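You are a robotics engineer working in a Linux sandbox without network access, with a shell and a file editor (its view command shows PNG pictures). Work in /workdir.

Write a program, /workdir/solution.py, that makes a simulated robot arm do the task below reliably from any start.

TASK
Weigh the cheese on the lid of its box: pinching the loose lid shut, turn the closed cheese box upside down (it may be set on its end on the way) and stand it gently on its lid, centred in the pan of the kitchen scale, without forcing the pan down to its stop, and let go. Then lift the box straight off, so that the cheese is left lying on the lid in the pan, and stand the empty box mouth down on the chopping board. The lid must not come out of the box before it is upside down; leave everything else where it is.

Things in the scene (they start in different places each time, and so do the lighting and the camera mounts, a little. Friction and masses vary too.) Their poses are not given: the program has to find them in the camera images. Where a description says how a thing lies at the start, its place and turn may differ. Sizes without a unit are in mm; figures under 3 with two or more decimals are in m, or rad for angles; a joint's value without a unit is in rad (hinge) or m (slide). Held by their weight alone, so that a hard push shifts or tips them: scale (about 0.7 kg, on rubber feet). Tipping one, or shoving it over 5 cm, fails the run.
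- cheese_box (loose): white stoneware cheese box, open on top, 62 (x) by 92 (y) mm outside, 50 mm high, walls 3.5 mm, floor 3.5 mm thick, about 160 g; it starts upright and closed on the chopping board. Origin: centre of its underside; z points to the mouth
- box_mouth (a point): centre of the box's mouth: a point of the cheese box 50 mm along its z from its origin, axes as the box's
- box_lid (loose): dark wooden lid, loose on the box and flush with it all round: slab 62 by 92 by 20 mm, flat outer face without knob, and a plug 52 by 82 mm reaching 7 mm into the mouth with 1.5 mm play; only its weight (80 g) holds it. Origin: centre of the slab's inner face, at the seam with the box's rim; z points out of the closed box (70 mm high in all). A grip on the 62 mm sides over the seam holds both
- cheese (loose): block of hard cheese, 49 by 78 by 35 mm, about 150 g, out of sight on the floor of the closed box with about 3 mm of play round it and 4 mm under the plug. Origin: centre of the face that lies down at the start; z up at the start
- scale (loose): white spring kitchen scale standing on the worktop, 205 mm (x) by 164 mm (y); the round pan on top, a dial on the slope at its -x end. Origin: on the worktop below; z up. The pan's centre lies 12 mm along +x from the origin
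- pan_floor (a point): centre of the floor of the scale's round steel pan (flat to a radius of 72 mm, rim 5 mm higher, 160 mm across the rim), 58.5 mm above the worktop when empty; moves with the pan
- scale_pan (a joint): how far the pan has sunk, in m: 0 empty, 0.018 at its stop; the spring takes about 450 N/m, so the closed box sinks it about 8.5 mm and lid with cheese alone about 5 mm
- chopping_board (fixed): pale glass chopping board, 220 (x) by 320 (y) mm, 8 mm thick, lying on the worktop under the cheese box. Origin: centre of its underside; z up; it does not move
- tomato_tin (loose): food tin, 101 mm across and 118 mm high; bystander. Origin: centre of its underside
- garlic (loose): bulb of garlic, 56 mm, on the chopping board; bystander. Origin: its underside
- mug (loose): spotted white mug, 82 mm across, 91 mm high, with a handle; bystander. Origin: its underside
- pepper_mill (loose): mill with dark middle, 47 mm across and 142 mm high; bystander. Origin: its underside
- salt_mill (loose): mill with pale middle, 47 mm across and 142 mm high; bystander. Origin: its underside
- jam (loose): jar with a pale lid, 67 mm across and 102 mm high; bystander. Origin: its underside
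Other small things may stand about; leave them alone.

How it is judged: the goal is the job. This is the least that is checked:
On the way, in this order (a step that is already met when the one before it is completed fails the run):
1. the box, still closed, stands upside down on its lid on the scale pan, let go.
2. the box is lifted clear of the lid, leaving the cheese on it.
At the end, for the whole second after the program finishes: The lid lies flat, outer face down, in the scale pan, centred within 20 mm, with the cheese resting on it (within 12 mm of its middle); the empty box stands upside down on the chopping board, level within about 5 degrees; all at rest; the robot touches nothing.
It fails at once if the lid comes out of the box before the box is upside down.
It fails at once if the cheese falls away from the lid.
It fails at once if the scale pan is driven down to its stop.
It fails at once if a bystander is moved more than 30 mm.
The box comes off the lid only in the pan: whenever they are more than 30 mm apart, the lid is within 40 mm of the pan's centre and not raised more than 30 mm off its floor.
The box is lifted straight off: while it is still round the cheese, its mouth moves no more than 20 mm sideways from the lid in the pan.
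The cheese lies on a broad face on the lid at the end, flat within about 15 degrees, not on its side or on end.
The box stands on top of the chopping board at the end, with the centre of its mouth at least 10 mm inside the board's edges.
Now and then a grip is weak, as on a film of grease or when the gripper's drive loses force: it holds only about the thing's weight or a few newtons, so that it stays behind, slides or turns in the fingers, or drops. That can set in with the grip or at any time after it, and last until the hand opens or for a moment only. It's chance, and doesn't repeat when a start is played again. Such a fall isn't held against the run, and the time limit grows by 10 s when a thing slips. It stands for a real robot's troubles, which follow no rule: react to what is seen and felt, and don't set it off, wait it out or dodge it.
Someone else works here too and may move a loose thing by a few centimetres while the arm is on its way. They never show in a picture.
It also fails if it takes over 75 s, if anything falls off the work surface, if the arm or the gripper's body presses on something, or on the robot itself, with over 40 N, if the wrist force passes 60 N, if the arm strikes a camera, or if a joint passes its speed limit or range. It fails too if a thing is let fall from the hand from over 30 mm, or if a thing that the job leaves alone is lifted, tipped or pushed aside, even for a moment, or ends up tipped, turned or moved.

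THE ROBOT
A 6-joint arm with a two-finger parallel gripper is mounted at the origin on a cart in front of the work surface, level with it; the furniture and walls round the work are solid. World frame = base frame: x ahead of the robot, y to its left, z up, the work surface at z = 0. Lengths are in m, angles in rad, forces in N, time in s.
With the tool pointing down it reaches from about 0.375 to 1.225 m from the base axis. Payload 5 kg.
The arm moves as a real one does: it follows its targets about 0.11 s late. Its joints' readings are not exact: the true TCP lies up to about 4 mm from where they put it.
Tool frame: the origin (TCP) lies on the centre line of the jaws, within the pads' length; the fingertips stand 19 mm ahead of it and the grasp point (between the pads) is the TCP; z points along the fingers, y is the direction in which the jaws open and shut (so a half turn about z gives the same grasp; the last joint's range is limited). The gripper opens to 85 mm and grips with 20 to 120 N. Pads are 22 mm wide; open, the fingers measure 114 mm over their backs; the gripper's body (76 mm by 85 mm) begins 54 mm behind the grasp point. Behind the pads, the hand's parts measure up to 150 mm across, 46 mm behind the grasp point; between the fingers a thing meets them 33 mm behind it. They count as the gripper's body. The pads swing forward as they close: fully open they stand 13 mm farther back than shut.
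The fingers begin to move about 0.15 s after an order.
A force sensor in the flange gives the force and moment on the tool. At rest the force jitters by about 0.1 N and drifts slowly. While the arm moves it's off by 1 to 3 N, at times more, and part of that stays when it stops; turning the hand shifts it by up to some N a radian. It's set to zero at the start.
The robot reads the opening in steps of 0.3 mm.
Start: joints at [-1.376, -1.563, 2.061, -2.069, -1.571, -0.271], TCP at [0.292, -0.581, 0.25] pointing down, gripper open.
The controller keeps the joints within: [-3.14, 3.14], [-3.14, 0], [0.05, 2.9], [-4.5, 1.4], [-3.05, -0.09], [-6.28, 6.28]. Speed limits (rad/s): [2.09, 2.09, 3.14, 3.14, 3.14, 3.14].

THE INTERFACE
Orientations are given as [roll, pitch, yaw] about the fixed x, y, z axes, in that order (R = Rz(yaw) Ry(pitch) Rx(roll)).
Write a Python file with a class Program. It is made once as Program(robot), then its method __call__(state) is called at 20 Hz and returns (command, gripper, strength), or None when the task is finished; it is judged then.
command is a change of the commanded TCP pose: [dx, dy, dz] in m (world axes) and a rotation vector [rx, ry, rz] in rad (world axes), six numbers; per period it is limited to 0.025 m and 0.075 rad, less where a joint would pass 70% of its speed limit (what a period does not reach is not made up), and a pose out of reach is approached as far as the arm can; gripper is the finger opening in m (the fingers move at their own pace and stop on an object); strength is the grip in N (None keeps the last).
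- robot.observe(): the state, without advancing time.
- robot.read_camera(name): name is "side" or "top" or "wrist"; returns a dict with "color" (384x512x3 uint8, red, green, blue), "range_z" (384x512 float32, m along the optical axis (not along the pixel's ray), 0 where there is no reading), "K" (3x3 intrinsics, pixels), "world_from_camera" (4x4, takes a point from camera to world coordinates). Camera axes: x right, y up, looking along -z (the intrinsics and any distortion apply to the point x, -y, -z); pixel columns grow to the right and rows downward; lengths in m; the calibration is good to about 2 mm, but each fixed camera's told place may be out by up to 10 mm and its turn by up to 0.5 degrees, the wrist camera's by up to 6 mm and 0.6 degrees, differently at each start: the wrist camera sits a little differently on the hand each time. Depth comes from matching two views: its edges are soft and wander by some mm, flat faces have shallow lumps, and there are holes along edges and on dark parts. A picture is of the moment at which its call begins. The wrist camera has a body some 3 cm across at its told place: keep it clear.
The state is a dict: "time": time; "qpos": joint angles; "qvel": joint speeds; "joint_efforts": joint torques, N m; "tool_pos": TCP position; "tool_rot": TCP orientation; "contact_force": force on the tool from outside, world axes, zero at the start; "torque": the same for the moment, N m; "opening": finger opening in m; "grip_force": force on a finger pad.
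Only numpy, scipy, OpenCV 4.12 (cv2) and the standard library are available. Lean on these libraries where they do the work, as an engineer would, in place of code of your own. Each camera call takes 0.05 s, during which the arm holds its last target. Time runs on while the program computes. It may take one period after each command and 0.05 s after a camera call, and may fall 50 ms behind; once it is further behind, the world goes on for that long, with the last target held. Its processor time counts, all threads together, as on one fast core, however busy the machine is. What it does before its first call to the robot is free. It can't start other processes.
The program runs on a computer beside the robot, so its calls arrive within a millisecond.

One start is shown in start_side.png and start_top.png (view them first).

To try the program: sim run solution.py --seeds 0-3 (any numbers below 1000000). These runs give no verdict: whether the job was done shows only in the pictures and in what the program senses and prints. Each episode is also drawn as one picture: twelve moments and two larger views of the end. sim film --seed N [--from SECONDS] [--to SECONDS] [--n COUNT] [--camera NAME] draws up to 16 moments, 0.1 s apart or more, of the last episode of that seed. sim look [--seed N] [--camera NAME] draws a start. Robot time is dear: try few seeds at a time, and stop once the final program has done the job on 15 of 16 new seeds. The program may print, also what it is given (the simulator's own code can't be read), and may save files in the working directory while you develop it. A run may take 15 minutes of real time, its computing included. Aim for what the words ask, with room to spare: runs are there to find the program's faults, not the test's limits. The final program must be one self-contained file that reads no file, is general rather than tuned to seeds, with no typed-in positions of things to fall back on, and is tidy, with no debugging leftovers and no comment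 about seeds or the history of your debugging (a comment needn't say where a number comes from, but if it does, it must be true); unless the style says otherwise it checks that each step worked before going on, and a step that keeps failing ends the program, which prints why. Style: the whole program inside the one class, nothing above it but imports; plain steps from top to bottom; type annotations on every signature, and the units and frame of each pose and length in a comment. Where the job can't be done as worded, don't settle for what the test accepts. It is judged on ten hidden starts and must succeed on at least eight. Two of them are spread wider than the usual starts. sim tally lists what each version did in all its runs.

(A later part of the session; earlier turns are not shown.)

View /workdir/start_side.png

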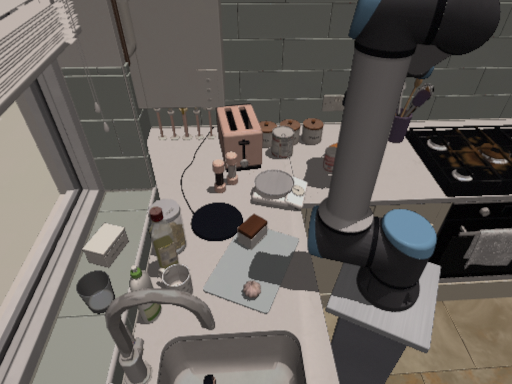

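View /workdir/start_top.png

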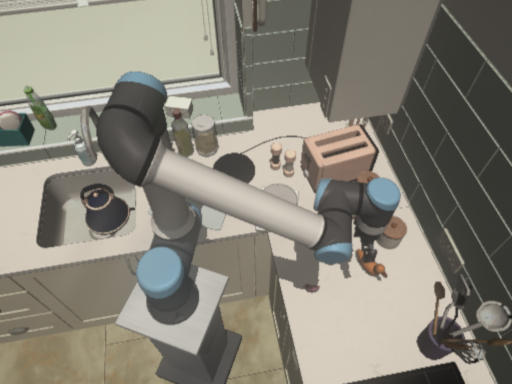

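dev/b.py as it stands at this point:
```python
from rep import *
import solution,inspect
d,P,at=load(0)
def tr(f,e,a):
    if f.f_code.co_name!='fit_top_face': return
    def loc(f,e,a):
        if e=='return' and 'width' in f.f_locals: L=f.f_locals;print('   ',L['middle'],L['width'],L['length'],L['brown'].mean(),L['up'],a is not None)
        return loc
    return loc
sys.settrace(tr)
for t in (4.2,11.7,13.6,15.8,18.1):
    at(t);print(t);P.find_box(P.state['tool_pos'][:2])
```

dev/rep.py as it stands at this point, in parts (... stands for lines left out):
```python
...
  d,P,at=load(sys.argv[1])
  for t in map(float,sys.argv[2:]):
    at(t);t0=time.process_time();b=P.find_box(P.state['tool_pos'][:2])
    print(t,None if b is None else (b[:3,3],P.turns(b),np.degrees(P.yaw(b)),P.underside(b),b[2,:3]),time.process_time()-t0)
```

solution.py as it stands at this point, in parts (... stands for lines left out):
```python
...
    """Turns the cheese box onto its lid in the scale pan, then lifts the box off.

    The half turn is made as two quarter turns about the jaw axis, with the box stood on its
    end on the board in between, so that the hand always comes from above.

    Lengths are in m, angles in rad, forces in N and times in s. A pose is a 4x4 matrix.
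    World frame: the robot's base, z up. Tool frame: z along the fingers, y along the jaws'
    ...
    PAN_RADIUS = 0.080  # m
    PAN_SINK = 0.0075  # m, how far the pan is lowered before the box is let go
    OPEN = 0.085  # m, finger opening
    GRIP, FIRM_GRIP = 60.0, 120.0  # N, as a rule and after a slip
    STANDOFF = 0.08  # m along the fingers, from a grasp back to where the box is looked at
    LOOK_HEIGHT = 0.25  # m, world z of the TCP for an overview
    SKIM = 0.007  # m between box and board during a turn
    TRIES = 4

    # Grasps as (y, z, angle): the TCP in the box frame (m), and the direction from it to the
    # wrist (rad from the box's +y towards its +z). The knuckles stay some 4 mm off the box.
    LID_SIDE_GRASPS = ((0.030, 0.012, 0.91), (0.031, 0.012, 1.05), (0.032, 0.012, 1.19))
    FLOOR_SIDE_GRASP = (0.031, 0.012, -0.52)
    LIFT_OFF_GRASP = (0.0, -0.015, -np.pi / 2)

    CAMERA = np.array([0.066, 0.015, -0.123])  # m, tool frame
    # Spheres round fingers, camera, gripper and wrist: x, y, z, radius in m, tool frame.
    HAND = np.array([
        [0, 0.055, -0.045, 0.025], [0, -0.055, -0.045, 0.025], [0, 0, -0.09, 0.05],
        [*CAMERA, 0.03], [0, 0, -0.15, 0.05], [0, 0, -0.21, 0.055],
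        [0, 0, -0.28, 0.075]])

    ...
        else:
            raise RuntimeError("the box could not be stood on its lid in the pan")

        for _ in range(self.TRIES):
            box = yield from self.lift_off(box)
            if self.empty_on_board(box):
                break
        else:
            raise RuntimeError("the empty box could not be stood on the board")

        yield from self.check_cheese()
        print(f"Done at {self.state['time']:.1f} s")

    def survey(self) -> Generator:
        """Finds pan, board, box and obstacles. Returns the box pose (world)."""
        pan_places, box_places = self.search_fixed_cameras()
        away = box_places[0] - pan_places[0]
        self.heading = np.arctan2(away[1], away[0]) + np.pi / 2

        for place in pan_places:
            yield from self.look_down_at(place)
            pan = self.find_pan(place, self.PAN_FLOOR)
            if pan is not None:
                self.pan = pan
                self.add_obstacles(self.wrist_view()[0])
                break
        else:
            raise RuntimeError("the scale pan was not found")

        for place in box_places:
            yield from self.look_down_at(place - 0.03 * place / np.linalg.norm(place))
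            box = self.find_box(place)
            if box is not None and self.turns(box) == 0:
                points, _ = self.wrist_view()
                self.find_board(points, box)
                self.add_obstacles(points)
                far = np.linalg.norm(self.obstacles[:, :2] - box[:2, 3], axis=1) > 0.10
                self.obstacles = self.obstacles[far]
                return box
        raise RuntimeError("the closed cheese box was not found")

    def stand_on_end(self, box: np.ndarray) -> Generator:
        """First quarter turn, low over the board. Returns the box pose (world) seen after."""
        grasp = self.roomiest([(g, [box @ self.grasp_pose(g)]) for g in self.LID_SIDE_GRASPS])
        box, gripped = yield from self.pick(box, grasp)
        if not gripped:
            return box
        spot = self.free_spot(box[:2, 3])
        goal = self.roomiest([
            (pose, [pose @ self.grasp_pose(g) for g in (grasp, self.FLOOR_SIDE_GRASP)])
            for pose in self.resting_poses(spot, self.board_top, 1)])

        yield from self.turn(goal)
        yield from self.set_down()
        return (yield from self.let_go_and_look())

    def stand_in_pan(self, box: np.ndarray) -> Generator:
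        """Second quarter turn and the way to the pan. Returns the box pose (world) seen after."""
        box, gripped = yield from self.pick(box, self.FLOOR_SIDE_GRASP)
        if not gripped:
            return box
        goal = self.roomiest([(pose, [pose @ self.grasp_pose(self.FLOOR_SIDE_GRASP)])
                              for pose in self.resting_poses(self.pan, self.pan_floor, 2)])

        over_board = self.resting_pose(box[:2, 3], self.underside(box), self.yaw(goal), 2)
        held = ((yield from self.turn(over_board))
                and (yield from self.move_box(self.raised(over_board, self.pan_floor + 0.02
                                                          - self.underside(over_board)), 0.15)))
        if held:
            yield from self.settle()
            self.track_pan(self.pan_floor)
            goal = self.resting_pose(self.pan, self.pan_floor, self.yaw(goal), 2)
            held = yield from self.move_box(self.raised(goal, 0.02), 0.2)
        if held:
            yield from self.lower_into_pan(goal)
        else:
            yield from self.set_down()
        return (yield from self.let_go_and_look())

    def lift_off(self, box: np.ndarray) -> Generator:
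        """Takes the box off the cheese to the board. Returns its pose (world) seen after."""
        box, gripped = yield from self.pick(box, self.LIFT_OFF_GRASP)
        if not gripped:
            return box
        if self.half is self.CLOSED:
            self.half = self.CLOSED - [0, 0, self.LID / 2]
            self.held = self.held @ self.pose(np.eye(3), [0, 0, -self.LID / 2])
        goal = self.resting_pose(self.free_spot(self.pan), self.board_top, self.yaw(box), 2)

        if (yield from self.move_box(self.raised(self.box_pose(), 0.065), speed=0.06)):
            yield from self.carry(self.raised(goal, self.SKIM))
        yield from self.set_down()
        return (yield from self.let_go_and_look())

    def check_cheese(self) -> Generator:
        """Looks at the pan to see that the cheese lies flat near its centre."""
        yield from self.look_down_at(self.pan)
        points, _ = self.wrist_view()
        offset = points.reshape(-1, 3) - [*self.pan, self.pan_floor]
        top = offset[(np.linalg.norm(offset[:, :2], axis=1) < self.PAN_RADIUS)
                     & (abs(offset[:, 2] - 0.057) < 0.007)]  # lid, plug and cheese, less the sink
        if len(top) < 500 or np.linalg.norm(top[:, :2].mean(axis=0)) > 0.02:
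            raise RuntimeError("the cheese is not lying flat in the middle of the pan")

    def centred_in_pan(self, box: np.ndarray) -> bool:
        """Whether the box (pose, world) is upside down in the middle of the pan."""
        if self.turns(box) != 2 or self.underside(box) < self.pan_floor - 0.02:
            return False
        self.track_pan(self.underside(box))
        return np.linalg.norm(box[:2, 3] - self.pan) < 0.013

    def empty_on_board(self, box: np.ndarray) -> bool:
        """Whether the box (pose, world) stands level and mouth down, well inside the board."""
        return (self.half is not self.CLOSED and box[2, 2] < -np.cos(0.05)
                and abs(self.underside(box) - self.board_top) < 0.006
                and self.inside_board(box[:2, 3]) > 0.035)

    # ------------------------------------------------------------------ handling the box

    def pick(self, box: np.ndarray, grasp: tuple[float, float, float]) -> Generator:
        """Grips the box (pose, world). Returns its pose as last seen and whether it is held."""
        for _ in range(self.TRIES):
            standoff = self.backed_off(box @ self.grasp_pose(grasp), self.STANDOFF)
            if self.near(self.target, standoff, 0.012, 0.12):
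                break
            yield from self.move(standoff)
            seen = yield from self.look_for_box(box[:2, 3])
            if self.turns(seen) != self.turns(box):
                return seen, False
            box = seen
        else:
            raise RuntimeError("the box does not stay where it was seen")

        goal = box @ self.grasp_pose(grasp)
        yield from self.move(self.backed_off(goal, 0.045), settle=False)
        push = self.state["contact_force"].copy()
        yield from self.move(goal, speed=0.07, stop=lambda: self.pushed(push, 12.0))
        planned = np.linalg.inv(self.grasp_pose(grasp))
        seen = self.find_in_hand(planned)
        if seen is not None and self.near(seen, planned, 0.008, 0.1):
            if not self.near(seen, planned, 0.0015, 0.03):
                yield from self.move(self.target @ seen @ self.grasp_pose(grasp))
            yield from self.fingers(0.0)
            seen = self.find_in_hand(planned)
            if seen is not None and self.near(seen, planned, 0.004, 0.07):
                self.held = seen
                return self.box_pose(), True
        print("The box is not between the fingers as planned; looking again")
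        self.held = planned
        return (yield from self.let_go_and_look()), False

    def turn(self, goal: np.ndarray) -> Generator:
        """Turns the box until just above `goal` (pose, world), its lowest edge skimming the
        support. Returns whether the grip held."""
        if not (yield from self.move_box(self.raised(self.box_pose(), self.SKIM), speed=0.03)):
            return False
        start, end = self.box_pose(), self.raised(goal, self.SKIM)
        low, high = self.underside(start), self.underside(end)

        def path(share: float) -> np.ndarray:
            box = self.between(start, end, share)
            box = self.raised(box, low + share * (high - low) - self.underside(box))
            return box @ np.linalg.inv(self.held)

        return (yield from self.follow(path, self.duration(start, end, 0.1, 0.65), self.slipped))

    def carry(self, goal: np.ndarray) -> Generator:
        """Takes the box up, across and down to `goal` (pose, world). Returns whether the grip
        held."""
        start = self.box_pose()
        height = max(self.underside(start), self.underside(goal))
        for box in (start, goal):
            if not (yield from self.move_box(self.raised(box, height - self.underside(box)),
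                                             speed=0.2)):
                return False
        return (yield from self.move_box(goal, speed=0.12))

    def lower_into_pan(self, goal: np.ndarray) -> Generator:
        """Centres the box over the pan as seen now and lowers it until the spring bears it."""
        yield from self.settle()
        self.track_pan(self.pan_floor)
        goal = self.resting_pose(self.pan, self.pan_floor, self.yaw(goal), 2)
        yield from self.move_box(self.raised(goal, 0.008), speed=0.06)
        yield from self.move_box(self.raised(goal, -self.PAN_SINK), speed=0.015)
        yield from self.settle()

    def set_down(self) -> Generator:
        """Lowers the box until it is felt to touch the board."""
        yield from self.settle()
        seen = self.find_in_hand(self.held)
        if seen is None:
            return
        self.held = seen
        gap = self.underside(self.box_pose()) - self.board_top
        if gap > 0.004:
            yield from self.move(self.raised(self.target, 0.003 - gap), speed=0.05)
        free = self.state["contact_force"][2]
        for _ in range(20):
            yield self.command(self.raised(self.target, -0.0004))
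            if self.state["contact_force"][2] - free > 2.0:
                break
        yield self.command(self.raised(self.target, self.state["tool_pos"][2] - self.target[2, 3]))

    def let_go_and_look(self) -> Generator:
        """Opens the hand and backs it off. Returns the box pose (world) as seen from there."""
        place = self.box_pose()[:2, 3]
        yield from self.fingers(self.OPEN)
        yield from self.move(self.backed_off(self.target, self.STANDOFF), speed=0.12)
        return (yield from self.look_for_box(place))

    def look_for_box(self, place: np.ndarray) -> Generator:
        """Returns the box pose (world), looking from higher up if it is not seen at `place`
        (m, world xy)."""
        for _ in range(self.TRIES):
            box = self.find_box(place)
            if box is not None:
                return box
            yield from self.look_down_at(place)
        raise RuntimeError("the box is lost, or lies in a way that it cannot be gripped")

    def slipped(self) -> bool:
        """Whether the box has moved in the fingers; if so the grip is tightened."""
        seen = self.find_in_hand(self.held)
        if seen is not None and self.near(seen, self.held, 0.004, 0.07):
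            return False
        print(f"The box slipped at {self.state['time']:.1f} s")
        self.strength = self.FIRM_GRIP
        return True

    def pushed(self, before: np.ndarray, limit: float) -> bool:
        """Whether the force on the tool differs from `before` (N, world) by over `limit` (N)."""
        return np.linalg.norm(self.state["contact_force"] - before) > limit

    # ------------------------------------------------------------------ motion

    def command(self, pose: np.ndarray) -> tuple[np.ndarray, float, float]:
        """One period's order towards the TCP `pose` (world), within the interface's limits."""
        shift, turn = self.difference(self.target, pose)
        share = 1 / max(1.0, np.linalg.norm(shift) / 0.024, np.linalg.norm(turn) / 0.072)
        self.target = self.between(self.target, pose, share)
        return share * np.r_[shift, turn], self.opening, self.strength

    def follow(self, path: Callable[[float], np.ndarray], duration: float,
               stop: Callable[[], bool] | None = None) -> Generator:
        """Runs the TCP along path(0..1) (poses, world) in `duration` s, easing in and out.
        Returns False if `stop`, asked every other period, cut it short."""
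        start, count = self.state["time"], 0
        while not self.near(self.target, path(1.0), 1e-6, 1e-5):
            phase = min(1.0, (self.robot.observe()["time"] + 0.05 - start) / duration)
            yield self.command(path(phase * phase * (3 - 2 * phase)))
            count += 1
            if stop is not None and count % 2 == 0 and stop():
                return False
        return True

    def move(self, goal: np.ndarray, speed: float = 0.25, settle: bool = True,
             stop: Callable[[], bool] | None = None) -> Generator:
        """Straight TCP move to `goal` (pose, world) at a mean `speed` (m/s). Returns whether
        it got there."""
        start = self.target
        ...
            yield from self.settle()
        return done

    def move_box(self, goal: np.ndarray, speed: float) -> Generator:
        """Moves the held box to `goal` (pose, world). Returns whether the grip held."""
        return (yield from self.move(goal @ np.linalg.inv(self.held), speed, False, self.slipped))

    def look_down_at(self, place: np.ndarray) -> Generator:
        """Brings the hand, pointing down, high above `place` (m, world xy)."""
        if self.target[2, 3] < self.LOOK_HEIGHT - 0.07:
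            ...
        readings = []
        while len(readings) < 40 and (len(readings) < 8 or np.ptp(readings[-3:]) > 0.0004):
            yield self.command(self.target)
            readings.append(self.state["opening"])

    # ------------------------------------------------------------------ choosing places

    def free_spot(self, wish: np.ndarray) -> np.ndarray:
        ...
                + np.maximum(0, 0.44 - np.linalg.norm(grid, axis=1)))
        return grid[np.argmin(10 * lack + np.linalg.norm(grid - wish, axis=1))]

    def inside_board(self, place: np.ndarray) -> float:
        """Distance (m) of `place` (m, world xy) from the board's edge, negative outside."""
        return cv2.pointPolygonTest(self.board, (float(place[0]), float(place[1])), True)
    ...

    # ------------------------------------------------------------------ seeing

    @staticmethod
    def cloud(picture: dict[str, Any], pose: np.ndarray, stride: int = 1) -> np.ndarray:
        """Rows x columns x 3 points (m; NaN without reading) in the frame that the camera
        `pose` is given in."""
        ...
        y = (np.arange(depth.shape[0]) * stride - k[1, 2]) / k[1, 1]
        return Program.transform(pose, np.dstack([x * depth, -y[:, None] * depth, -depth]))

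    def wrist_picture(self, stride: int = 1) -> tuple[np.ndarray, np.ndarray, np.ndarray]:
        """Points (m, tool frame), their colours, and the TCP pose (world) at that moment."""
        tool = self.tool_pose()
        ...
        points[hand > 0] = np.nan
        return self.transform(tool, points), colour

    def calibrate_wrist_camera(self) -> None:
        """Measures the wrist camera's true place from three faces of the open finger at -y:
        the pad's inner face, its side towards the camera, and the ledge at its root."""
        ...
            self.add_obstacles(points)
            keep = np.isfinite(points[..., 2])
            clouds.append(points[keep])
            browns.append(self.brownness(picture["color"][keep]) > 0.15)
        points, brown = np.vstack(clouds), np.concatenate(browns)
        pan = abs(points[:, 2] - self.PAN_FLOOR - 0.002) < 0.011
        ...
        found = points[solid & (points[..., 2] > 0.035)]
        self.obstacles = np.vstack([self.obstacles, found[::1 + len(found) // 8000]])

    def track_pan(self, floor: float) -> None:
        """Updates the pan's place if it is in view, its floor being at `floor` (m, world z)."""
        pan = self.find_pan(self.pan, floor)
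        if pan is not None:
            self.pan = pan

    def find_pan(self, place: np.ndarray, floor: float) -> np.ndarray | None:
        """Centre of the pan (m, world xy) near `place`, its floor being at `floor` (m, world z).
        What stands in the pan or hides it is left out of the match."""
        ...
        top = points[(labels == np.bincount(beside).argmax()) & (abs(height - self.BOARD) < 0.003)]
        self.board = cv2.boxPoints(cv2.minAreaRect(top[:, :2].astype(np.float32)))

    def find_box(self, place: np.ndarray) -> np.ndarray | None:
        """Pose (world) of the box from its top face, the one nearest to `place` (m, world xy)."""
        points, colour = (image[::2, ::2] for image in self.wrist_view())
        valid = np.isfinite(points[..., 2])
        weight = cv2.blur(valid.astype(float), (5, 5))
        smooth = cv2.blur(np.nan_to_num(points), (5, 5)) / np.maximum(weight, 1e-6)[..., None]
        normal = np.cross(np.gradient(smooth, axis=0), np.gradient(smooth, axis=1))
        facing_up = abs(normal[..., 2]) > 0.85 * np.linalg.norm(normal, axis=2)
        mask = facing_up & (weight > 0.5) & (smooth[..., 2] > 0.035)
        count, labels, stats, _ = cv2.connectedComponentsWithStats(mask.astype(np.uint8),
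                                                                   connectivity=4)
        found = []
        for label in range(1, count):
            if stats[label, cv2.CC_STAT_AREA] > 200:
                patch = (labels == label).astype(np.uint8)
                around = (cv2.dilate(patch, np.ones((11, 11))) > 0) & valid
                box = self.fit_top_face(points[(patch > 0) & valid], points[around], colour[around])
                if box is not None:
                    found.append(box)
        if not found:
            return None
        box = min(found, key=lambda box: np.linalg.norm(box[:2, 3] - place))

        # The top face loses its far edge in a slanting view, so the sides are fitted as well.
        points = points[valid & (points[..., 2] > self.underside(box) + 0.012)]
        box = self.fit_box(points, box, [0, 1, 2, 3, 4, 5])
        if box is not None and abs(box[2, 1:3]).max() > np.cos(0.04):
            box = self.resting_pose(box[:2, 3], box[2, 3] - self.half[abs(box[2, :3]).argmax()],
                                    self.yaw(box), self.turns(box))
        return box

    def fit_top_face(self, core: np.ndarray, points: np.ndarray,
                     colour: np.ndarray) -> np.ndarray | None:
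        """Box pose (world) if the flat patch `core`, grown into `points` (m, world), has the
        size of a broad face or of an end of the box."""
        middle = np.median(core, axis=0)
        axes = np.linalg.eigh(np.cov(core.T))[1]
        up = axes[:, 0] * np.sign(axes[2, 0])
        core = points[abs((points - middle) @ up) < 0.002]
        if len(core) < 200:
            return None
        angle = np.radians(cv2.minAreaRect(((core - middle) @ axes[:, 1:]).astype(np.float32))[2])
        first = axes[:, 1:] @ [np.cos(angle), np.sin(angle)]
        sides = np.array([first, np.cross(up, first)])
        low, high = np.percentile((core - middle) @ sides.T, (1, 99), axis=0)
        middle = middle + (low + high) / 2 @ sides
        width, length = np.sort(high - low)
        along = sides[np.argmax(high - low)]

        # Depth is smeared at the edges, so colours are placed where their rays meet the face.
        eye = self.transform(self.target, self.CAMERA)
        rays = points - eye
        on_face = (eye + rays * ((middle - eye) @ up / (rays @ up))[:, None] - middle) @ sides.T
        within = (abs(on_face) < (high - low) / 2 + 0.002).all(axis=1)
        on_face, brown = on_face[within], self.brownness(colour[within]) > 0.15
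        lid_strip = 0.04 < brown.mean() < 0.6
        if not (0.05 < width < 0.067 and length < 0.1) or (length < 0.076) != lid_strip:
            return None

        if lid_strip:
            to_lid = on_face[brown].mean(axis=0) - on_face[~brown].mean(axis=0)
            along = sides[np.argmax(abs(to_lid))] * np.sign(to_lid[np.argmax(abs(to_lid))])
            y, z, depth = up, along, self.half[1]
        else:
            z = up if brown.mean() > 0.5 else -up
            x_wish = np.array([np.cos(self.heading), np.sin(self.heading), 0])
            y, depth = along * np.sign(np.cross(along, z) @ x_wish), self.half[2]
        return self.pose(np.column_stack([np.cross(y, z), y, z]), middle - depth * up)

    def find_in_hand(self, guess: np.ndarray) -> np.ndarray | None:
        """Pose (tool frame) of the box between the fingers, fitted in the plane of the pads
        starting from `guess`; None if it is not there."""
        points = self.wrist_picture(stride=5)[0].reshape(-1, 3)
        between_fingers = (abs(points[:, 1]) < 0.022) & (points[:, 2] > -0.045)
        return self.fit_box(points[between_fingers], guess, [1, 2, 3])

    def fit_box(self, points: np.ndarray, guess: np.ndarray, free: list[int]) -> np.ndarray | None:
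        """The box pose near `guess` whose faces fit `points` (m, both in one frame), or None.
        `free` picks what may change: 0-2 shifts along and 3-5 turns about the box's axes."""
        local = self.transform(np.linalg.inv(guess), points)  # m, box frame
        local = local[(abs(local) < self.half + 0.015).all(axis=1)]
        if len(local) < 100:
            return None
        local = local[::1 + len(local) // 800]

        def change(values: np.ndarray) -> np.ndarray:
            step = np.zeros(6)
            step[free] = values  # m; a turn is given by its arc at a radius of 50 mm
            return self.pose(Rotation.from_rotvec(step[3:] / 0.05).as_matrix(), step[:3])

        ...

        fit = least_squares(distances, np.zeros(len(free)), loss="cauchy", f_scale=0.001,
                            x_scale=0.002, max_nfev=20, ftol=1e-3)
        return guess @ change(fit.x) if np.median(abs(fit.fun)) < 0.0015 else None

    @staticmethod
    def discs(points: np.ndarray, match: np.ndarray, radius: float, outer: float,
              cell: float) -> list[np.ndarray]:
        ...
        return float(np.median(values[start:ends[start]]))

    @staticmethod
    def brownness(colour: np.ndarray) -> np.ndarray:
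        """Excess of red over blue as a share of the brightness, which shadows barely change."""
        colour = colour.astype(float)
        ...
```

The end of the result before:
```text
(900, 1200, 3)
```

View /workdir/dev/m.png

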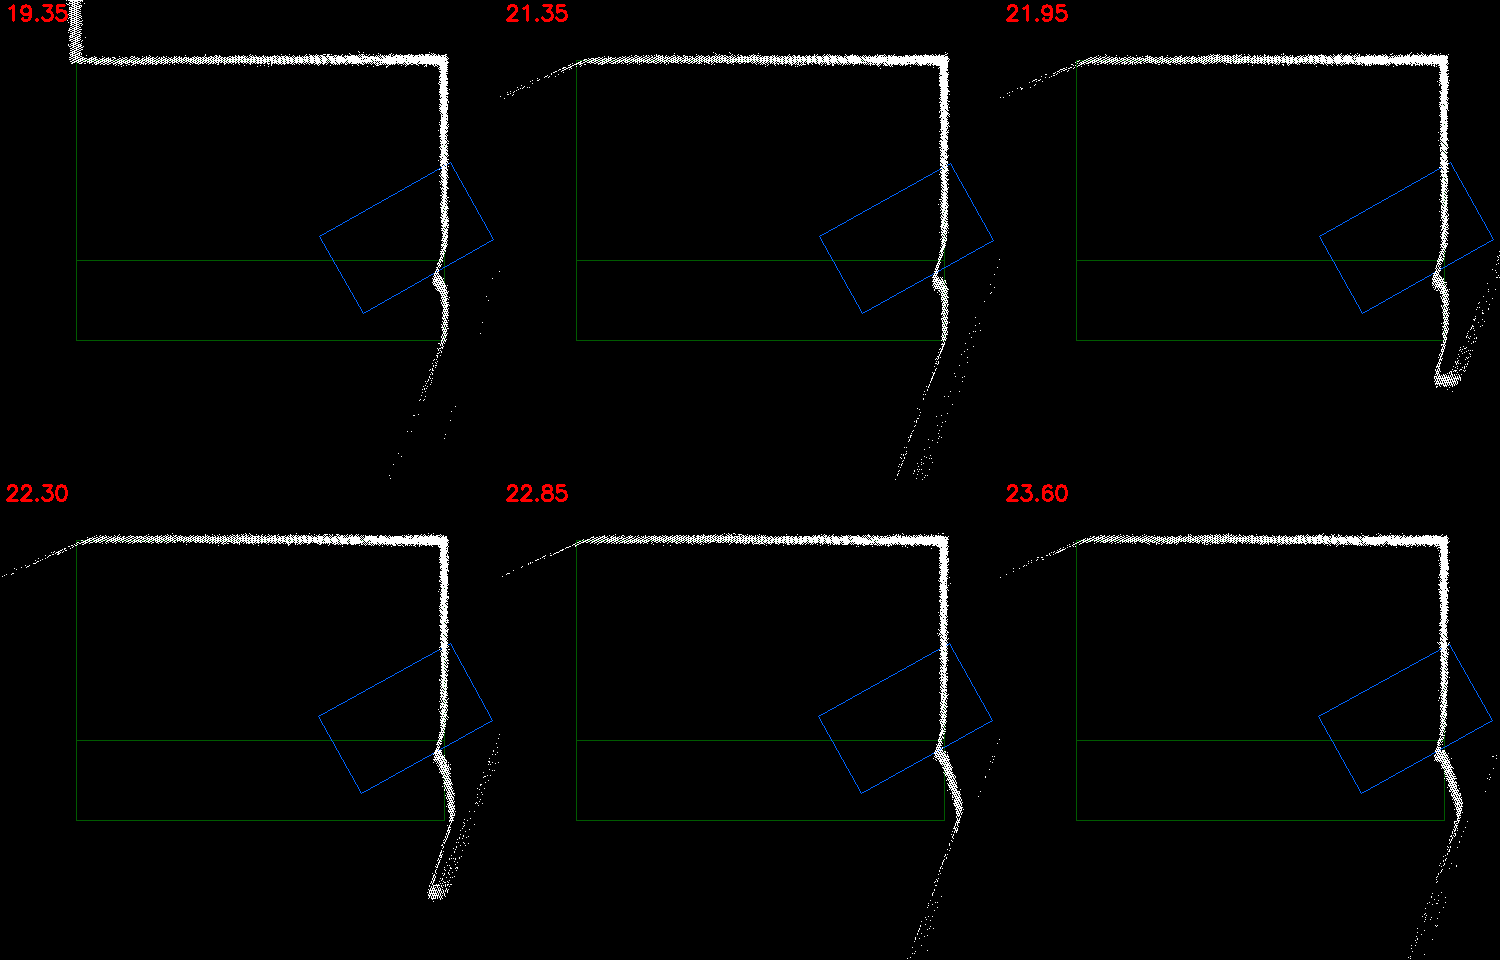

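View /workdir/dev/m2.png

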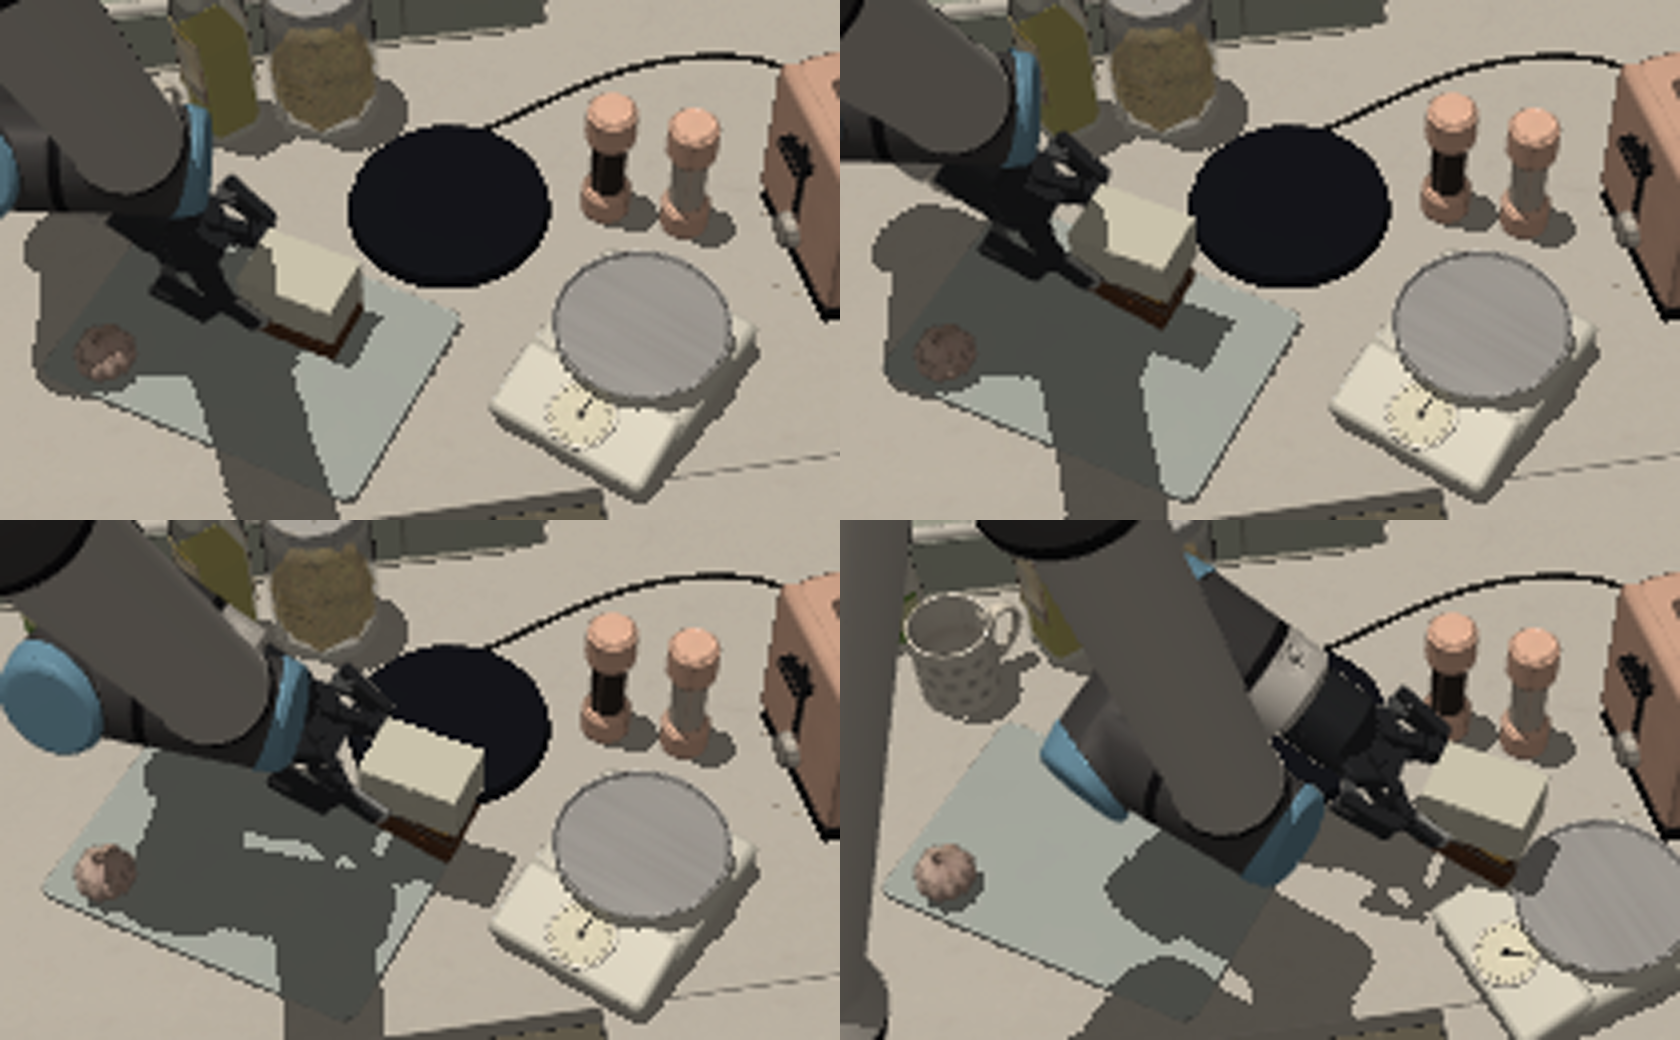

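```bash
cd /workdir; cp solution.py dev/v1.py; python3 - <<'E'
s=open('solution.py').read()
def rep(a,b):
    global s
    assert a in s,a
    s=s.replace(a,b)
def block(a,b,new):
    global s
    i=s.index(a);j=s.index(b,i);s=s[:i]+new+s[j:]
rep('''    end on the board in between, so that the hand always comes from above.
''','''    end on the board in between, so that the hand always comes from above. The box travels
    on its end, where the cheese does not load the lid, and is rolled onto the lid in the pan.
''')
rep("    SKIM = 0.007  # m between box and board during a turn\n","""    SKIM = 0.005  # m between box and board during a turn
    HOVER = 0.025  # m between a travelling box and the pan's floor
    CHEESE_TOP = 0.057  # m over the empty pan's floor, when lid and cheese lie in it
""")
rep("(0.031, 0.012, -0.52)","(0.0305, 0.013, -0.52)")
rep("0.057) < 0.007)]  # lid, plug and cheese, less the sink","self.CHEESE_TOP) < 0.007)]")
rep('''                self.obstacles = self.obstacles[far]
''','''                scale = ((np.linalg.norm(self.obstacles[:, :2] - self.pan, axis=1) < 0.17)
                         & (self.obstacles[:, 2] < self.PAN_FLOOR + 0.02))
                self.obstacles = self.obstacles[far & ~scale]
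''')
block("        spot = self.free_spot(box[:2, 3])","    def check_cheese",'''        goal = self.roomiest([
            (pose, [pose @ self.grasp_pose(g) for g in (grasp, self.FLOOR_SIDE_GRASP)])
            for pose in self.resting_poses(self.free_spot(self.pan), self.board_top, 1)])

        if (yield from self.move_box(self.raised(box, self.SKIM), 0.02, self.slipped)):
            yield from self.turn(self.raised(goal, self.SKIM))
        yield from self.put_down()
        return (yield from self.let_go_and_look())

    def stand_in_pan(self, box: np.ndarray) -> Generator:
        """The way to the pan and the second quarter turn. Returns the box pose (world) seen
        after."""
        box, gripped = yield from self.pick(box, self.FLOOR_SIDE_GRASP)
        if not gripped:
            return box
        grasp, turns = self.grasp_pose(self.FLOOR_SIDE_GRASP), self.turns(box)
        hover = self.roomiest([(pose, [pose @ grasp]) for pose in
                               self.resting_poses(self.pan, self.pan_floor + self.HOVER, turns)])

        held = yield from self.carry(hover, self.slipped)
        if held:
            yield from self.settle()
            if not self.track_pan(self.pan_floor):
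                raise RuntimeError("the pan is not to be seen under the box")
        if held and turns == 1:
            goal = self.roomiest([
                (pose, [pose @ grasp, self.backed_off(pose @ grasp, self.STANDOFF),
                        pose @ self.grasp_pose(self.LIFT_OFF_GRASP)])
                for pose in self.resting_poses(self.pan, self.pan_floor + self.SKIM, 2)])
            lid_edge = self.half * [0, -1, 1]
            held = yield from self.turn(self.rolled(goal, lid_edge, -self.TIPPED))
        yield from self.put_down(2 if held else None)
        return (yield from self.let_go_and_look())

    def lift_off(self, box: np.ndarray) -> Generator:
        """Takes the box off the cheese to the board. Returns its pose (world) seen after."""
        box, gripped = yield from self.pick(box, self.LIFT_OFF_GRASP)
        if not gripped:
            return box
        if self.half is self.CLOSED:
            self.half = self.CLOSED - [0, 0, self.LID / 2]
            self.held = self.held @ self.pose(np.eye(3), [0, 0, -self.LID / 2])
        start, cheese_top = self.box_pose(), self.pan_floor + self.CHEESE_TOP

        if np.linalg.norm(start[:2, 3] - self.pan) < self.PAN_RADIUS:
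            clear = self.raised(start, max(0.01, cheese_top + 0.018 - self.underside(start)))
            if not (yield from self.move_box(clear, 0.07, self.slipped)):
                if not (yield from self.remeasure()):
                    return (yield from self.let_go_and_look())
                if self.underside(self.box_pose()) < cheese_top + 0.005:
                    yield from self.move_box(self.raised(start, 0.003), 0.04, self.lost)
                    return (yield from self.let_go_and_look())
        goal = self.resting_pose(self.free_spot(self.pan), self.board_top + 0.015,
                                 self.yaw(box), 2)
        yield from self.carry(goal, self.lost)
        yield from self.put_down(2)
        return (yield from self.let_go_and_look())

''')
rep("    HOVER =","    TIPPED = 0.85  # rad short of flat: the box is then over the lid's edge and falls onto the lid\n    HOVER =")
rep("        self.track_pan(self.underside(box))\n","        self.track_pan(self.underside(box))\n")
block('''        for _ in range(self.TRIES):
            standoff''',"    def let_go_and_look",'''        for _ in range(self.TRIES):
            goal = self.roomiest([(box @ self.grasp_pose(grasp), [box @ self.grasp_pose(grasp)])])
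            standoff = self.backed_off(goal, self.STANDOFF)
            if not self.near(self.target, standoff, 0.012, 0.12):
                yield from self.move(standoff)
            elif self.turns(box) == 1 and (gap := self.lid_gap(box)) > 0.002:
                yield from self.press_lid_shut(box, gap)
                yield from self.move(standoff)
            else:
                break
            seen = yield from self.look_for_box(box[:2, 3])
            if self.turns(seen) != self.turns(box):
                return seen, False
            box = seen
        else:
            raise RuntimeError("the box does not stay shut and in place")

        yield from self.reach_in(goal)
        planned = np.linalg.inv(self.grasp_pose(grasp))
        self.held = planned
        seen = self.find_in_hand()
        if seen is not None and self.near(seen, planned, 0.008, 0.1):
            if not self.near(seen, planned, 0.0015, 0.03):
                yield from self.move(self.target @ seen @ self.grasp_pose(grasp))
            yield from self.fingers(0.0)
            seen = self.find_in_hand()
            if seen is not None and self.near(seen, planned, 0.004, 0.07) and self.firm():
                self.held = seen
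                return self.box_pose(), True
        print(f"No good grip at {self.state['time']:.1f} s; looking again")
        return (yield from self.let_go_and_look()), False

    def reach_in(self, goal: np.ndarray) -> Generator:
        """Moves the open hand along its fingers to `goal` (TCP pose, world), stopping if it
        meets something."""
        yield from self.move(self.backed_off(goal, 0.045), settle=False)
        before = self.state["contact_force"]
        in_pan = np.linalg.norm(goal[:2, 3] - self.pan) < self.PAN_RADIUS
        yield from self.move(goal, speed=0.06, stop=lambda: (
            self.state["contact_force"][2] - before[2] > (4.0 if in_pan else 8.0)))

    def press_lid_shut(self, box: np.ndarray, gap: float) -> Generator:
        """Squeezes floor and lid together on a box on its end (pose, world) that is `gap` (m)
        ajar."""
        print(f"The lid is {1000 * gap:.1f} mm ajar; pressing it shut")
        across = [box @ self.pose(np.array([[side, 0, 0], [0, 0, -1], [0, side, 0]]),
                                  [0, 0.022, gap / 2]) for side in (1, -1)]
        goal = self.roomiest([(pose, [pose]) for pose in across])
        yield from self.move(self.backed_off(goal, 0.07), settle=False)
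        yield from self.reach_in(goal)
        self.strength = self.LIGHT_GRIP
        yield from self.fingers(0.0)
        yield from self.fingers(self.OPEN)
        yield from self.move(self.backed_off(goal, 0.07), speed=0.12, settle=False)

    def turn(self, goal: np.ndarray) -> Generator:
        """Turns the box to `goal` (pose, world) without its lowest edge rising or dipping on
        the way. Returns whether the grip held."""
        start = self.box_pose()
        first, last = self.underside(start), self.underside(goal)

        def path(share: float) -> np.ndarray:
            box = self.between(start, goal, share)
            box = self.raised(box, first + share * (last - first) - self.underside(box))
            return box @ np.linalg.inv(self.held)

        return (yield from self.follow(path, self.duration(start, goal, 0.1, 0.65), self.slipped))

    def carry(self, goal: np.ndarray, stop: Callable[[], bool]) -> Generator:
        """Takes the box up, across and down to `goal` (pose, world), over the scale if it is
        near the way. Returns False if `stop` cut it short."""
        start = self.box_pose()
        height = max(self.underside(start), self.underside(goal))
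        way = np.linspace(start[:2, 3], goal[:2, 3], 20)
        if np.linalg.norm(way - self.pan, axis=1).min() < 0.17:
            contents = self.HOVER if self.half is self.CLOSED else self.CHEESE_TOP + 0.015
            height = max(height, self.pan_floor + contents)
        for box in (self.raised(start, height - self.underside(start)),
                    self.raised(goal, height - self.underside(goal)), goal):
            if not (yield from self.move_box(box, 0.2, stop)):
                return False
        return True

    def put_down(self, turns: int | None = None) -> Generator:
        """Stands the box in the pan or on the board, whichever is nearer, on the face given by
        `turns` or else on the nearest. A tilted box is set on its lowest edge and rolled flat,
        which works whether the grip is firm or lets it swing."""
        for _ in range(self.TRIES):
            if not (yield from self.remeasure()):
                return
            box = self.box_pose()
            face = self.turns(box) if turns is None else turns
            edge = -np.sign(box[2, :3]) * self.half * [0, 1, 1]  # m, box frame
            tilt = (self.pitch(box) - face * np.pi / 2 + np.pi) % (2 * np.pi) - np.pi
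            place, in_pan = self.nearest_rest(self.rolled(box, edge, -tilt)[:2, 3])
            # World z (m) of the edge before and after the roll; the pan gives way, the board not.
            first, last = ((self.pan_floor - 0.003, self.pan_floor - self.PAN_SINK) if in_pan
                           else (self.board_top + 0.0015,) * 2)
            if abs(tilt) < 0.04 and self.underside(box) < last + 0.002:
                break
            flat = self.resting_pose(place, first, self.yaw(box), face)
            tilted = self.rolled(flat, edge, tilt)
            if np.linalg.norm(tilted[:2, 3] - box[:2, 3]) > 0.04:
                yield from self.carry(self.raised(tilted, 0.02), self.lost)
                continue

            def path(share: float) -> np.ndarray:
                rolled = self.rolled(flat, edge, (1 - share) * tilt)
                return self.raised(rolled, share * (last - first)) @ np.linalg.inv(self.held)

            steepest = np.cos(1.15 if face == 2 else 1.27)  # the hand's body stays off the support
            reach = max((s for s in np.linspace(0, 1, 21) if -path(s)[2, 2] > steepest), default=0)
            if (yield from self.move_box(tilted, 0.03, self.lost)):
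                yield from self.follow(lambda share: path(share * reach),
                                       0.1 + max(abs(tilt) / 0.55, (first - last) / 0.015),
                                       self.lost)
        if not in_pan and abs(self.underside(self.box_pose()) - self.board_top - 0.002) < 0.002:
            yield from self.touch_down()

    def touch_down(self) -> Generator:
        """Lowers the box by up to 5 mm, until it is felt to touch."""
        free = self.state["contact_force"][2]
        for _ in range(17):
            yield self.command(self.raised(self.target, -0.0003))
            if self.state["contact_force"][2] - free > 2.0:
                break
        yield self.command(self.raised(self.target, self.state["tool_pos"][2] - self.target[2, 3]))

    def remeasure(self) -> Generator:
        """Comes to rest and measures how the box lies in the fingers. Returns whether it is
        still there."""
        yield from self.settle()
        seen = None if self.lost() else self.find_in_hand((0, -0.25, 0.25, -0.5, 0.5))
        if seen is not None:
            self.held = seen
        return seen is not None

''')
rep("GRIP, FIRM_GRIP = 60.0, 120.0  # N, as a rule and after a slip","LIGHT_GRIP, GRIP, FIRM_GRIP = 25.0, 60.0, 120.0  # N: to shut the lid, as a rule, after a slip")
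block("    def slipped(","    # ------------------------------------------------------------------ motion",'''    def slipped(self) -> bool:
        """Whether the grip has weakened or the box has moved in it; if so it is tightened."""
        seen = self.find_in_hand() if self.firm() else None
        if seen is not None and self.near(seen, self.held, 0.004, 0.07):
            return False
        print(f"The grip gave way at {self.state['time']:.1f} s")
        self.strength = self.FIRM_GRIP
        return True

    def firm(self) -> bool:
        """Whether the fingers press on something as wide as the box with their proper force."""
        return not self.lost() and self.state["grip_force"] > 0.6 * self.GRIP

    def lost(self) -> bool:
        """Whether the fingers have closed further than the box allows."""
        return self.state["opening"] < 2 * self.CLOSED[0] - 0.006

''')
block("    def move_box(","    def look_down_at",'''    def move_box(self, goal: np.ndarray, speed: float, stop: Callable[[], bool]) -> Generator:
        """Moves the held box to `goal` (pose, world) at a mean `speed` (m/s). Returns False if
        `stop` cut it short."""
        return (yield from self.move(goal @ np.linalg.inv(self.held), speed, False, stop))

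''')
rep('''            readings.append(self.state["opening"])
''','''            readings.append(self.state["opening"])
        self.strength = self.GRIP
''')
rep('''    def inside_board(''','''    def nearest_rest(self, place: np.ndarray) -> tuple[np.ndarray, bool]:
        """Where (m, world xy) to stand a box that is over `place`, and whether that is the pan."""
        if self.half is self.CLOSED and np.linalg.norm(place - self.pan) < 0.11:
            return self.pan, True
        return (place if self.inside_board(place) > 0.045 else self.free_spot(place)), False

    def inside_board(''')
block("    def wrist_picture(","    def calibrate_wrist",'''    def wrist_picture(self, stride: int = 1) -> tuple[np.ndarray, dict[str, Any], np.ndarray]:
        """Points (m, tool frame), the picture with its camera pose corrected, and the TCP pose
        (world) at that moment."""
        tool = self.tool_pose()
        picture = self.robot.read_camera("wrist")
        mount = np.linalg.inv(tool) @ picture["world_from_camera"]
        mount[:3, 3] += self.camera_shift
        return (self.cloud(picture, mount, stride),
                {**picture, "world_from_camera": tool @ mount}, tool)

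    def wrist_view(self) -> tuple[np.ndarray, dict[str, Any]]:
        """Points (m, world) seen by the wrist camera, the hand left out, and the picture."""
        points, picture, tool = self.wrist_picture()
        hand = cv2.dilate((points[..., 2] < 0.016).astype(np.uint8), np.ones((7, 7)))
        points[hand > 0] = np.nan
        return self.transform(tool, points), picture

    def brown_at(self, picture: dict[str, Any], points: np.ndarray) -> np.ndarray:
        """Whether the picture shows the lid's colour at rows x columns x 3 points (m, world)."""
        local = self.transform(np.linalg.inv(picture["world_from_camera"]), points)
        pixels = (local * [1, -1, -1] / -local[..., 2:]) @ picture["K"][:2].T
        return self.brown(cv2.remap(picture["color"], pixels.astype(np.float32), None,
                                    cv2.INTER_LINEAR))

''')
rep('browns.append(self.brownness(picture["color"][keep]) > 0.15)','browns.append(self.brown(picture["color"][keep]))')
block("    def brownness(","    # ----",'''    def brown(colour: np.ndarray) -> np.ndarray:
        """Whether red exceeds blue by a large share of the brightness, in light or shadow."""
        colour = colour.astype(float)
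        return colour[..., 0] - colour[..., 2] > 0.17 * (colour.sum(axis=-1) + 10)

''')
block("    def track_pan(","    def find_pan(",'''    def track_pan(self, floor: float) -> bool:
        """Updates the pan's place, its floor being at `floor` (m, world z). Returns whether it
        was seen."""
        for _ in range(self.TRIES):
            pan = self.find_pan(self.pan, floor)
            if pan is not None:
                self.pan = pan
                return True
        return False

''')
block("    def find_box(","    def fit_box(",'''    def find_box(self, place: np.ndarray) -> np.ndarray | None:
        """Pose (world) of the box from its top face, the one nearest to `place` (m, world xy)."""
        points, picture = self.wrist_view()
        points = points[::2, ::2]
        valid = np.isfinite(points[..., 2])
        weight = cv2.blur(valid.astype(float), (3, 3))
        smooth = cv2.blur(np.nan_to_num(points), (3, 3)) / np.maximum(weight, 1e-6)[..., None]
        normals = np.cross(*(cv2.Sobel(smooth, -1, dx, 1 - dx, ksize=5) for dx in (0, 1)))
        normals /= np.linalg.norm(normals, axis=2, keepdims=True) + 1e-12
        mask = (normals[..., 2] > 0.85) & (weight > 0.5) & (smooth[..., 2] > 0.035)
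        count, labels, stats, _ = cv2.connectedComponentsWithStats(mask.astype(np.uint8),
                                                                   connectivity=4)
        found = []
        for label in range(1, count):
            if stats[label, cv2.CC_STAT_AREA] > 200:
                patch = (labels == label) & valid
                around = (cv2.dilate(patch.astype(np.uint8), np.ones((27, 27))) > 0) & valid
                box = self.fit_top_face(points[patch], np.median(normals[patch], axis=0),
                                        points[around], picture)
                if box is not None:
                    found.append(box)
        if not found:
            return None
        box = min(found, key=lambda box: np.linalg.norm(box[:2, 3] - place))

        # The top face's edges are blurred, so the side faces are fitted as well.
        points = points[valid & (points[..., 2] > self.underside(box) + 0.012)]
        box, _ = self.fit_box(points, box, [0, 1, 2, 3, 4, 5])
        if box is not None and abs(box[2, 1:3]).max() > np.cos(0.04):
            box = self.resting_pose(box[:2, 3], box[2, 3] - self.half[abs(box[2, :3]).argmax()],
                                    self.yaw(box), self.turns(box))
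        return box

    def fit_top_face(self, patch: np.ndarray, up: np.ndarray, points: np.ndarray,
                     picture: dict[str, Any]) -> np.ndarray | None:
        """Box pose (world) if the `patch` facing `up`, grown into `points` (m, world), has the
        size and colours of a broad face or of an end of the box."""
        up = up / np.linalg.norm(up)
        level = self.commonest(patch @ up, 0.002)
        face = points[abs(points @ up - level) < 0.002]
        if len(face) < 200:
            return None
        first = np.cross(up, [1, 0, 0]) / np.linalg.norm(up[1:])
        sides = np.array([first, np.cross(up, first)])
        angle = np.radians(cv2.minAreaRect((face @ sides.T).astype(np.float32))[2])
        sides = np.array([[np.cos(angle), np.sin(angle)], [-np.sin(angle), np.cos(angle)]]) @ sides
        low, high = np.percentile(face @ sides.T, (1, 99), axis=0)
        middle = level * up + (low + high) / 2 @ sides
        width, length = np.sort(high - low)

        grid = np.moveaxis(np.mgrid[-0.45:0.45:20j, -0.45:0.45:20j], 0, -1) * (high - low)
        brown = self.brown_at(picture, middle + grid @ sides)
        if 0.1 < brown.mean() < 0.55 and width > 0.05 and length < 0.082:  # an end, lid in view
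            to_lid = grid[brown].mean(axis=0)
            axis = np.argmax(abs(to_lid))
            y, z, depth = up, sides[axis] * np.sign(to_lid[axis]), self.half[1]
        elif not 0.1 < brown.mean() < 0.7 and 0.05 < width < 0.067 and 0.076 < length < 0.1:
            z, along = (up if brown.mean() > 0.5 else -up), sides[np.argmax(high - low)]
            x_wish = np.array([np.cos(self.heading), np.sin(self.heading), 0])
            y, depth = along * np.sign(np.cross(along, z) @ x_wish), self.half[2]
        else:
            return None
        return self.pose(np.column_stack([np.cross(y, z), y, z]), middle - depth * up)

    def lid_gap(self, box: np.ndarray) -> float:
        """How far (m) the lid stands off a box on its end (pose, world): the excess width of
        the brown band on top, seen from the floor's side."""
        step = 0.00025  # m
        x, z = np.meshgrid(np.linspace(-0.02, 0.02, 9), np.arange(0.005, 0.05, step))
        top = self.transform(box, np.dstack([x, np.full_like(x, self.half[1]), z]))
        return np.median(self.brown_at(self.wrist_view()[1], top).sum(axis=0)) * step - self.LID

    def find_in_hand(self, swings: tuple[float, ...] = (0,)) -> np.ndarray | None:
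        """Pose (tool frame) of the box between the fingers, or None. It is fitted in the plane
        of the pads, from its last pose turned about the jaw axis by each of `swings` (rad)."""
        points = self.wrist_picture(stride=5)[0].reshape(-1, 3)
        points = points[(abs(points[:, 1]) < 0.022) & (points[:, 2] > -0.045)]
        best, best_support = None, 0
        for swing in swings:
            guess = self.pose(Rotation.from_euler("y", swing).as_matrix(), 0) @ self.held
            box, support = self.fit_box(points, guess, [1, 2, 3])
            if support > 1.1 * best_support:
                best, best_support = box, support
        return best

''')
rep('''    def fit_box(self, points: np.ndarray, guess: np.ndarray, free: list[int]) -> np.ndarray | None:
        """The box pose near `guess` whose faces fit `points` (m, both in one frame), or None.
        `free` picks what may change: 0-2 shifts along and 3-5 turns about the box's axes."""
        local = self.transform(np.linalg.inv(guess), points)  # m, box frame
        local = local[(abs(local) < self.half + 0.015).all(axis=1)]
        if len(local) < 100:
            return None
        local = local[::1 + len(local) // 800]
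''','''    def fit_box(self, points: np.ndarray, guess: np.ndarray,
                free: list[int]) -> tuple[np.ndarray | None, float]:
        """The box pose near `guess` whose faces fit `points` (m, both in one frame), or None,
        and the number of points on them. `free` picks what may change: 0-2 are shifts along
        and 3-5 turns about the box's axes."""
        local = self.transform(np.linalg.inv(guess), points)  # m, box frame
        local = local[(abs(local) < self.half + 0.015).all(axis=1)]
        count = len(local)
        if count < 100:
            return None, 0
        local = local[::1 + count // 800]
''')
rep('''        return guess @ change(fit.x) if np.median(abs(fit.fun)) < 0.0015 else None
''','''        share = np.mean(abs(fit.fun) < 0.0015)
        return (guess @ change(fit.x), share * count) if share > 0.5 else (None, 0)
''')
block("    @staticmethod\n    def turns(","    @staticmethod\n    def yaw(",'''    def rolled(self, box: np.ndarray, edge: np.ndarray, angle: float) -> np.ndarray:
        """The box pose (world) turned by `angle` (rad) about its x at `edge` (m, box frame)."""
        rotation = Rotation.from_euler("x", angle).as_matrix()
        return box @ self.pose(rotation, edge - rotation @ edge)

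    def turns(self, box: np.ndarray) -> int:
        """Nearest count of quarter turns from upright of the box (pose, world)."""
        return round(abs(self.pitch(box)) / (np.pi / 2))

    @staticmethod
    def pitch(box: np.ndarray) -> float:
        """Turn (rad) of the box (pose, world) from upright about its own x axis."""
        return np.arctan2(box[2, 1], box[2, 2])

''')
rep("    CAMERA = np.array([0.066, 0.015, -0.123])  # m, tool frame\n","");rep("[*CAMERA, 0.03]","[0.066, 0.015, -0.123, 0.03]")
open('solution.py','w').write(s)
s=open('dev/wrap.txt').read()
rep('''    def find_in_hand(s,g,*a,**k):
        b=super().find_in_hand(g,*a,**k);''','''    def lid_gap(s,*a):
        b=super().lid_gap(*a); print('%.1f gap %.1f'%(s.state['time'],b*1e3)); return b
    def find_in_hand(s,*a,**k):
        g=s.held; b=super().find_in_hand(*a,**k);''')
rep("""'open %.4f grip %.0f'%(s.state['opening'],s.state['grip_force']))""","""'open %.4f grip %.0f'%(s.state['opening'],s.state['grip_force']),'' if b is None else 'pitch %.0f under %.4f'%(np.degrees(s.pitch(s.target@b)),s.underside(s.target@b)))""")
open('dev/wrap.txt','w').write(s)
s=open('dev/rep.py').read()
rep("time.process_time()-t0)","round(time.process_time()-t0,3),'gap',P.lid_gap(b) if b is not None and P.turns(b)==1 else None)")
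open('dev/rep.py','w').write(s)
E
cd dev; python3 b.py;python3 rep.py 0 3.1 4.2 11.7 13.6 14.9 15.8 17.1 18.1 20.4; python3 rep.py 1 11.1 13 14.3 15.3 16.6 17.6 29.4 32.8 36.4 39.5
```

```text
4.2
    [0.4832 0.0673 0.0789] 0.056065991315929486 0.0823966963243532 1.0 [-0.0121 -0.003   0.9999] True
11.7
    [ 0.5259 -0.2245  0.0574] 0.1467354468111065 0.15150472728624897 0.0 [ 0.0047 -0.0054  1.    ] False
    [ 0.479  -0.193   0.0452] 0.14445757683910737 0.15472783837091977 0.0 [-0.1533  0.0795  0.985 ] False
    [0.4594 0.097  0.0991] 0.0569785802352305 0.06729057693319597 0.25 [-0.0012  0.0057  1.    ] True
13.6
    [0.4608 0.0945 0.1004] 0.057522749201670054 0.06447421109426424 0.2 [-0.0057 -0.0053  1.    ] True
15.8
    [0.4605 0.095  0.1004] 0.05714999662549447 0.06553532692964872 0.2 [-0.0011 -0.0069  1.    ] True
18.1
    [0.4605 0.0951 0.1004] 0.05774957105955397 0.06549432993137477 0.2 [ 0.0003 -0.0065  1.    ] True
3.1 (array([0.4831, 0.0725, 0.0424]), 0, np.float64(-176.94455946263602), np.float64(0.007406491039875146), array([0., 0., 1.])) 0.035 gap None
4.2 (array([0.4845, 0.0722, 0.044 ]), 0, np.float64(-175.4103681474764), np.float64(0.008967787893794682), array([0., 0., 1.])) 0.027 gap None
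11.7 (array([0.4604, 0.0961, 0.053 ]), 1, np.float64(-170.90404978947603), np.float64(0.006975192166028765), array([0., 1., 0.])) 0.025 gap 0.013250000000000001
13.6 (array([0.4598, 0.0977, 0.0544]), 1, np.float64(-171.50337887415154), np.float64(0.008350866993644221), array([0., 1., 0.])) 0.025 gap -0.0024999999999999988
14.9 (array([0.4609, 0.0979, 0.0534]), 1, np.float64(-170.86075338017014), np.float64(0.007375703166891789), array([0., 1., 0.])) 0.022 gap -0.0017500000000000016
15.8 (array([0.4611, 0.0978, 0.0544]), 1, np.float64(-171.6347840803793), np.float64(0.008388300804664905), array([0., 1., 0.])) 0.02 gap -0.0019999999999999983
17.1 (array([0.4604, 0.0977, 0.0533]), 1, np.float64(-169.58735423980502), np.float64(0.007288003844082874), array([0., 1., 0.])) 0.022 gap -0.0019999999999999983
18.1 (array([0.4614, 0.0979, 0.0544]), 1, np.float64(-171.71721725714104), np.float64(0.008390979631602943), array([0., 1., 0.])) 0.024 gap -0.0024999999999999988
20.4 (array([0.4601, 0.0977, 0.0544]), 1, np.float64(-171.62269333970167), np.float64(0.008414242578897661), array([0., 1., 0.])) 0.024 gap -0.0024999999999999988
11.1 (array([0.4528, 0.0796, 0.0529]), 1, np.float64(-170.72161899340477), np.float64(0.006887754625538006), array([0., 1., 0.])) 0.039 gap 0.014500000000000002
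13.0 (array([0.4533, 0.0775, 0.0543]), 1, np.float64(-171.1426118308985), np.float64(0.008313210160430393), array([0., 1., 0.])) 0.022 gap 0.0022499999999999985
14.3 (array([0.4542, 0.0784, 0.0533]), 1, np.float64(-169.3483331693766), np.float64(0.007324573808111211), array([0., 1., 0.])) 0.022 gap 0.0015000000000000013
15.3 (array([0.4535, 0.0776, 0.0543]), 1, np.float64(-171.3763402320775), np.float64(0.008341166240414186), array([0., 1., 0.])) 0.022 gap 0.0019999999999999983
16.6 (array([0.4529, 0.078 , 0.0533]), 1, np.float64(-170.040387994553), np.float64(0.007326821720862874), array([0., 1., 0.])) 0.021 gap 0.0012500000000000011
17.6 (array([0.4543, 0.0778, 0.0543]), 1, np.float64(-171.37982342313435), np.float64(0.008341773047298676), array([0., 1., 0.])) 0.021 gap 0.0019999999999999983
29.4 (array([ 0.5208, -0.2692,  0.0441]), 1, np.float64(-22.081963111993545), np.float64(-0.0019300114404911944), array([-0.,  1.,  0.])) 0.03 gap -0.0015000000000000013
32.8 (array([ 0.5177, -0.2676,  0.0446]), 1, np.float64(-21.53368250947093), np.float64(-0.0014400966116950367), array([0., 1., 0.])) 0.023 gap -0.0017500000000000016
36.4 (array([ 0.5198, -0.2671,  0.0453]), 1, np.float64(-22.433489304514442), np.float64(-0.0007237574359190632), array([0., 1., 0.])) 0.025 gap 0.006499999999999999
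39.5 (array([ 0.5177, -0.2675,  0.0445]), 1, np.float64(-21.604785615129725), np.float64(-0.0014610483348298925), array([0., 1., 0.])) 0.024 gap -0.0017500000000000016
```

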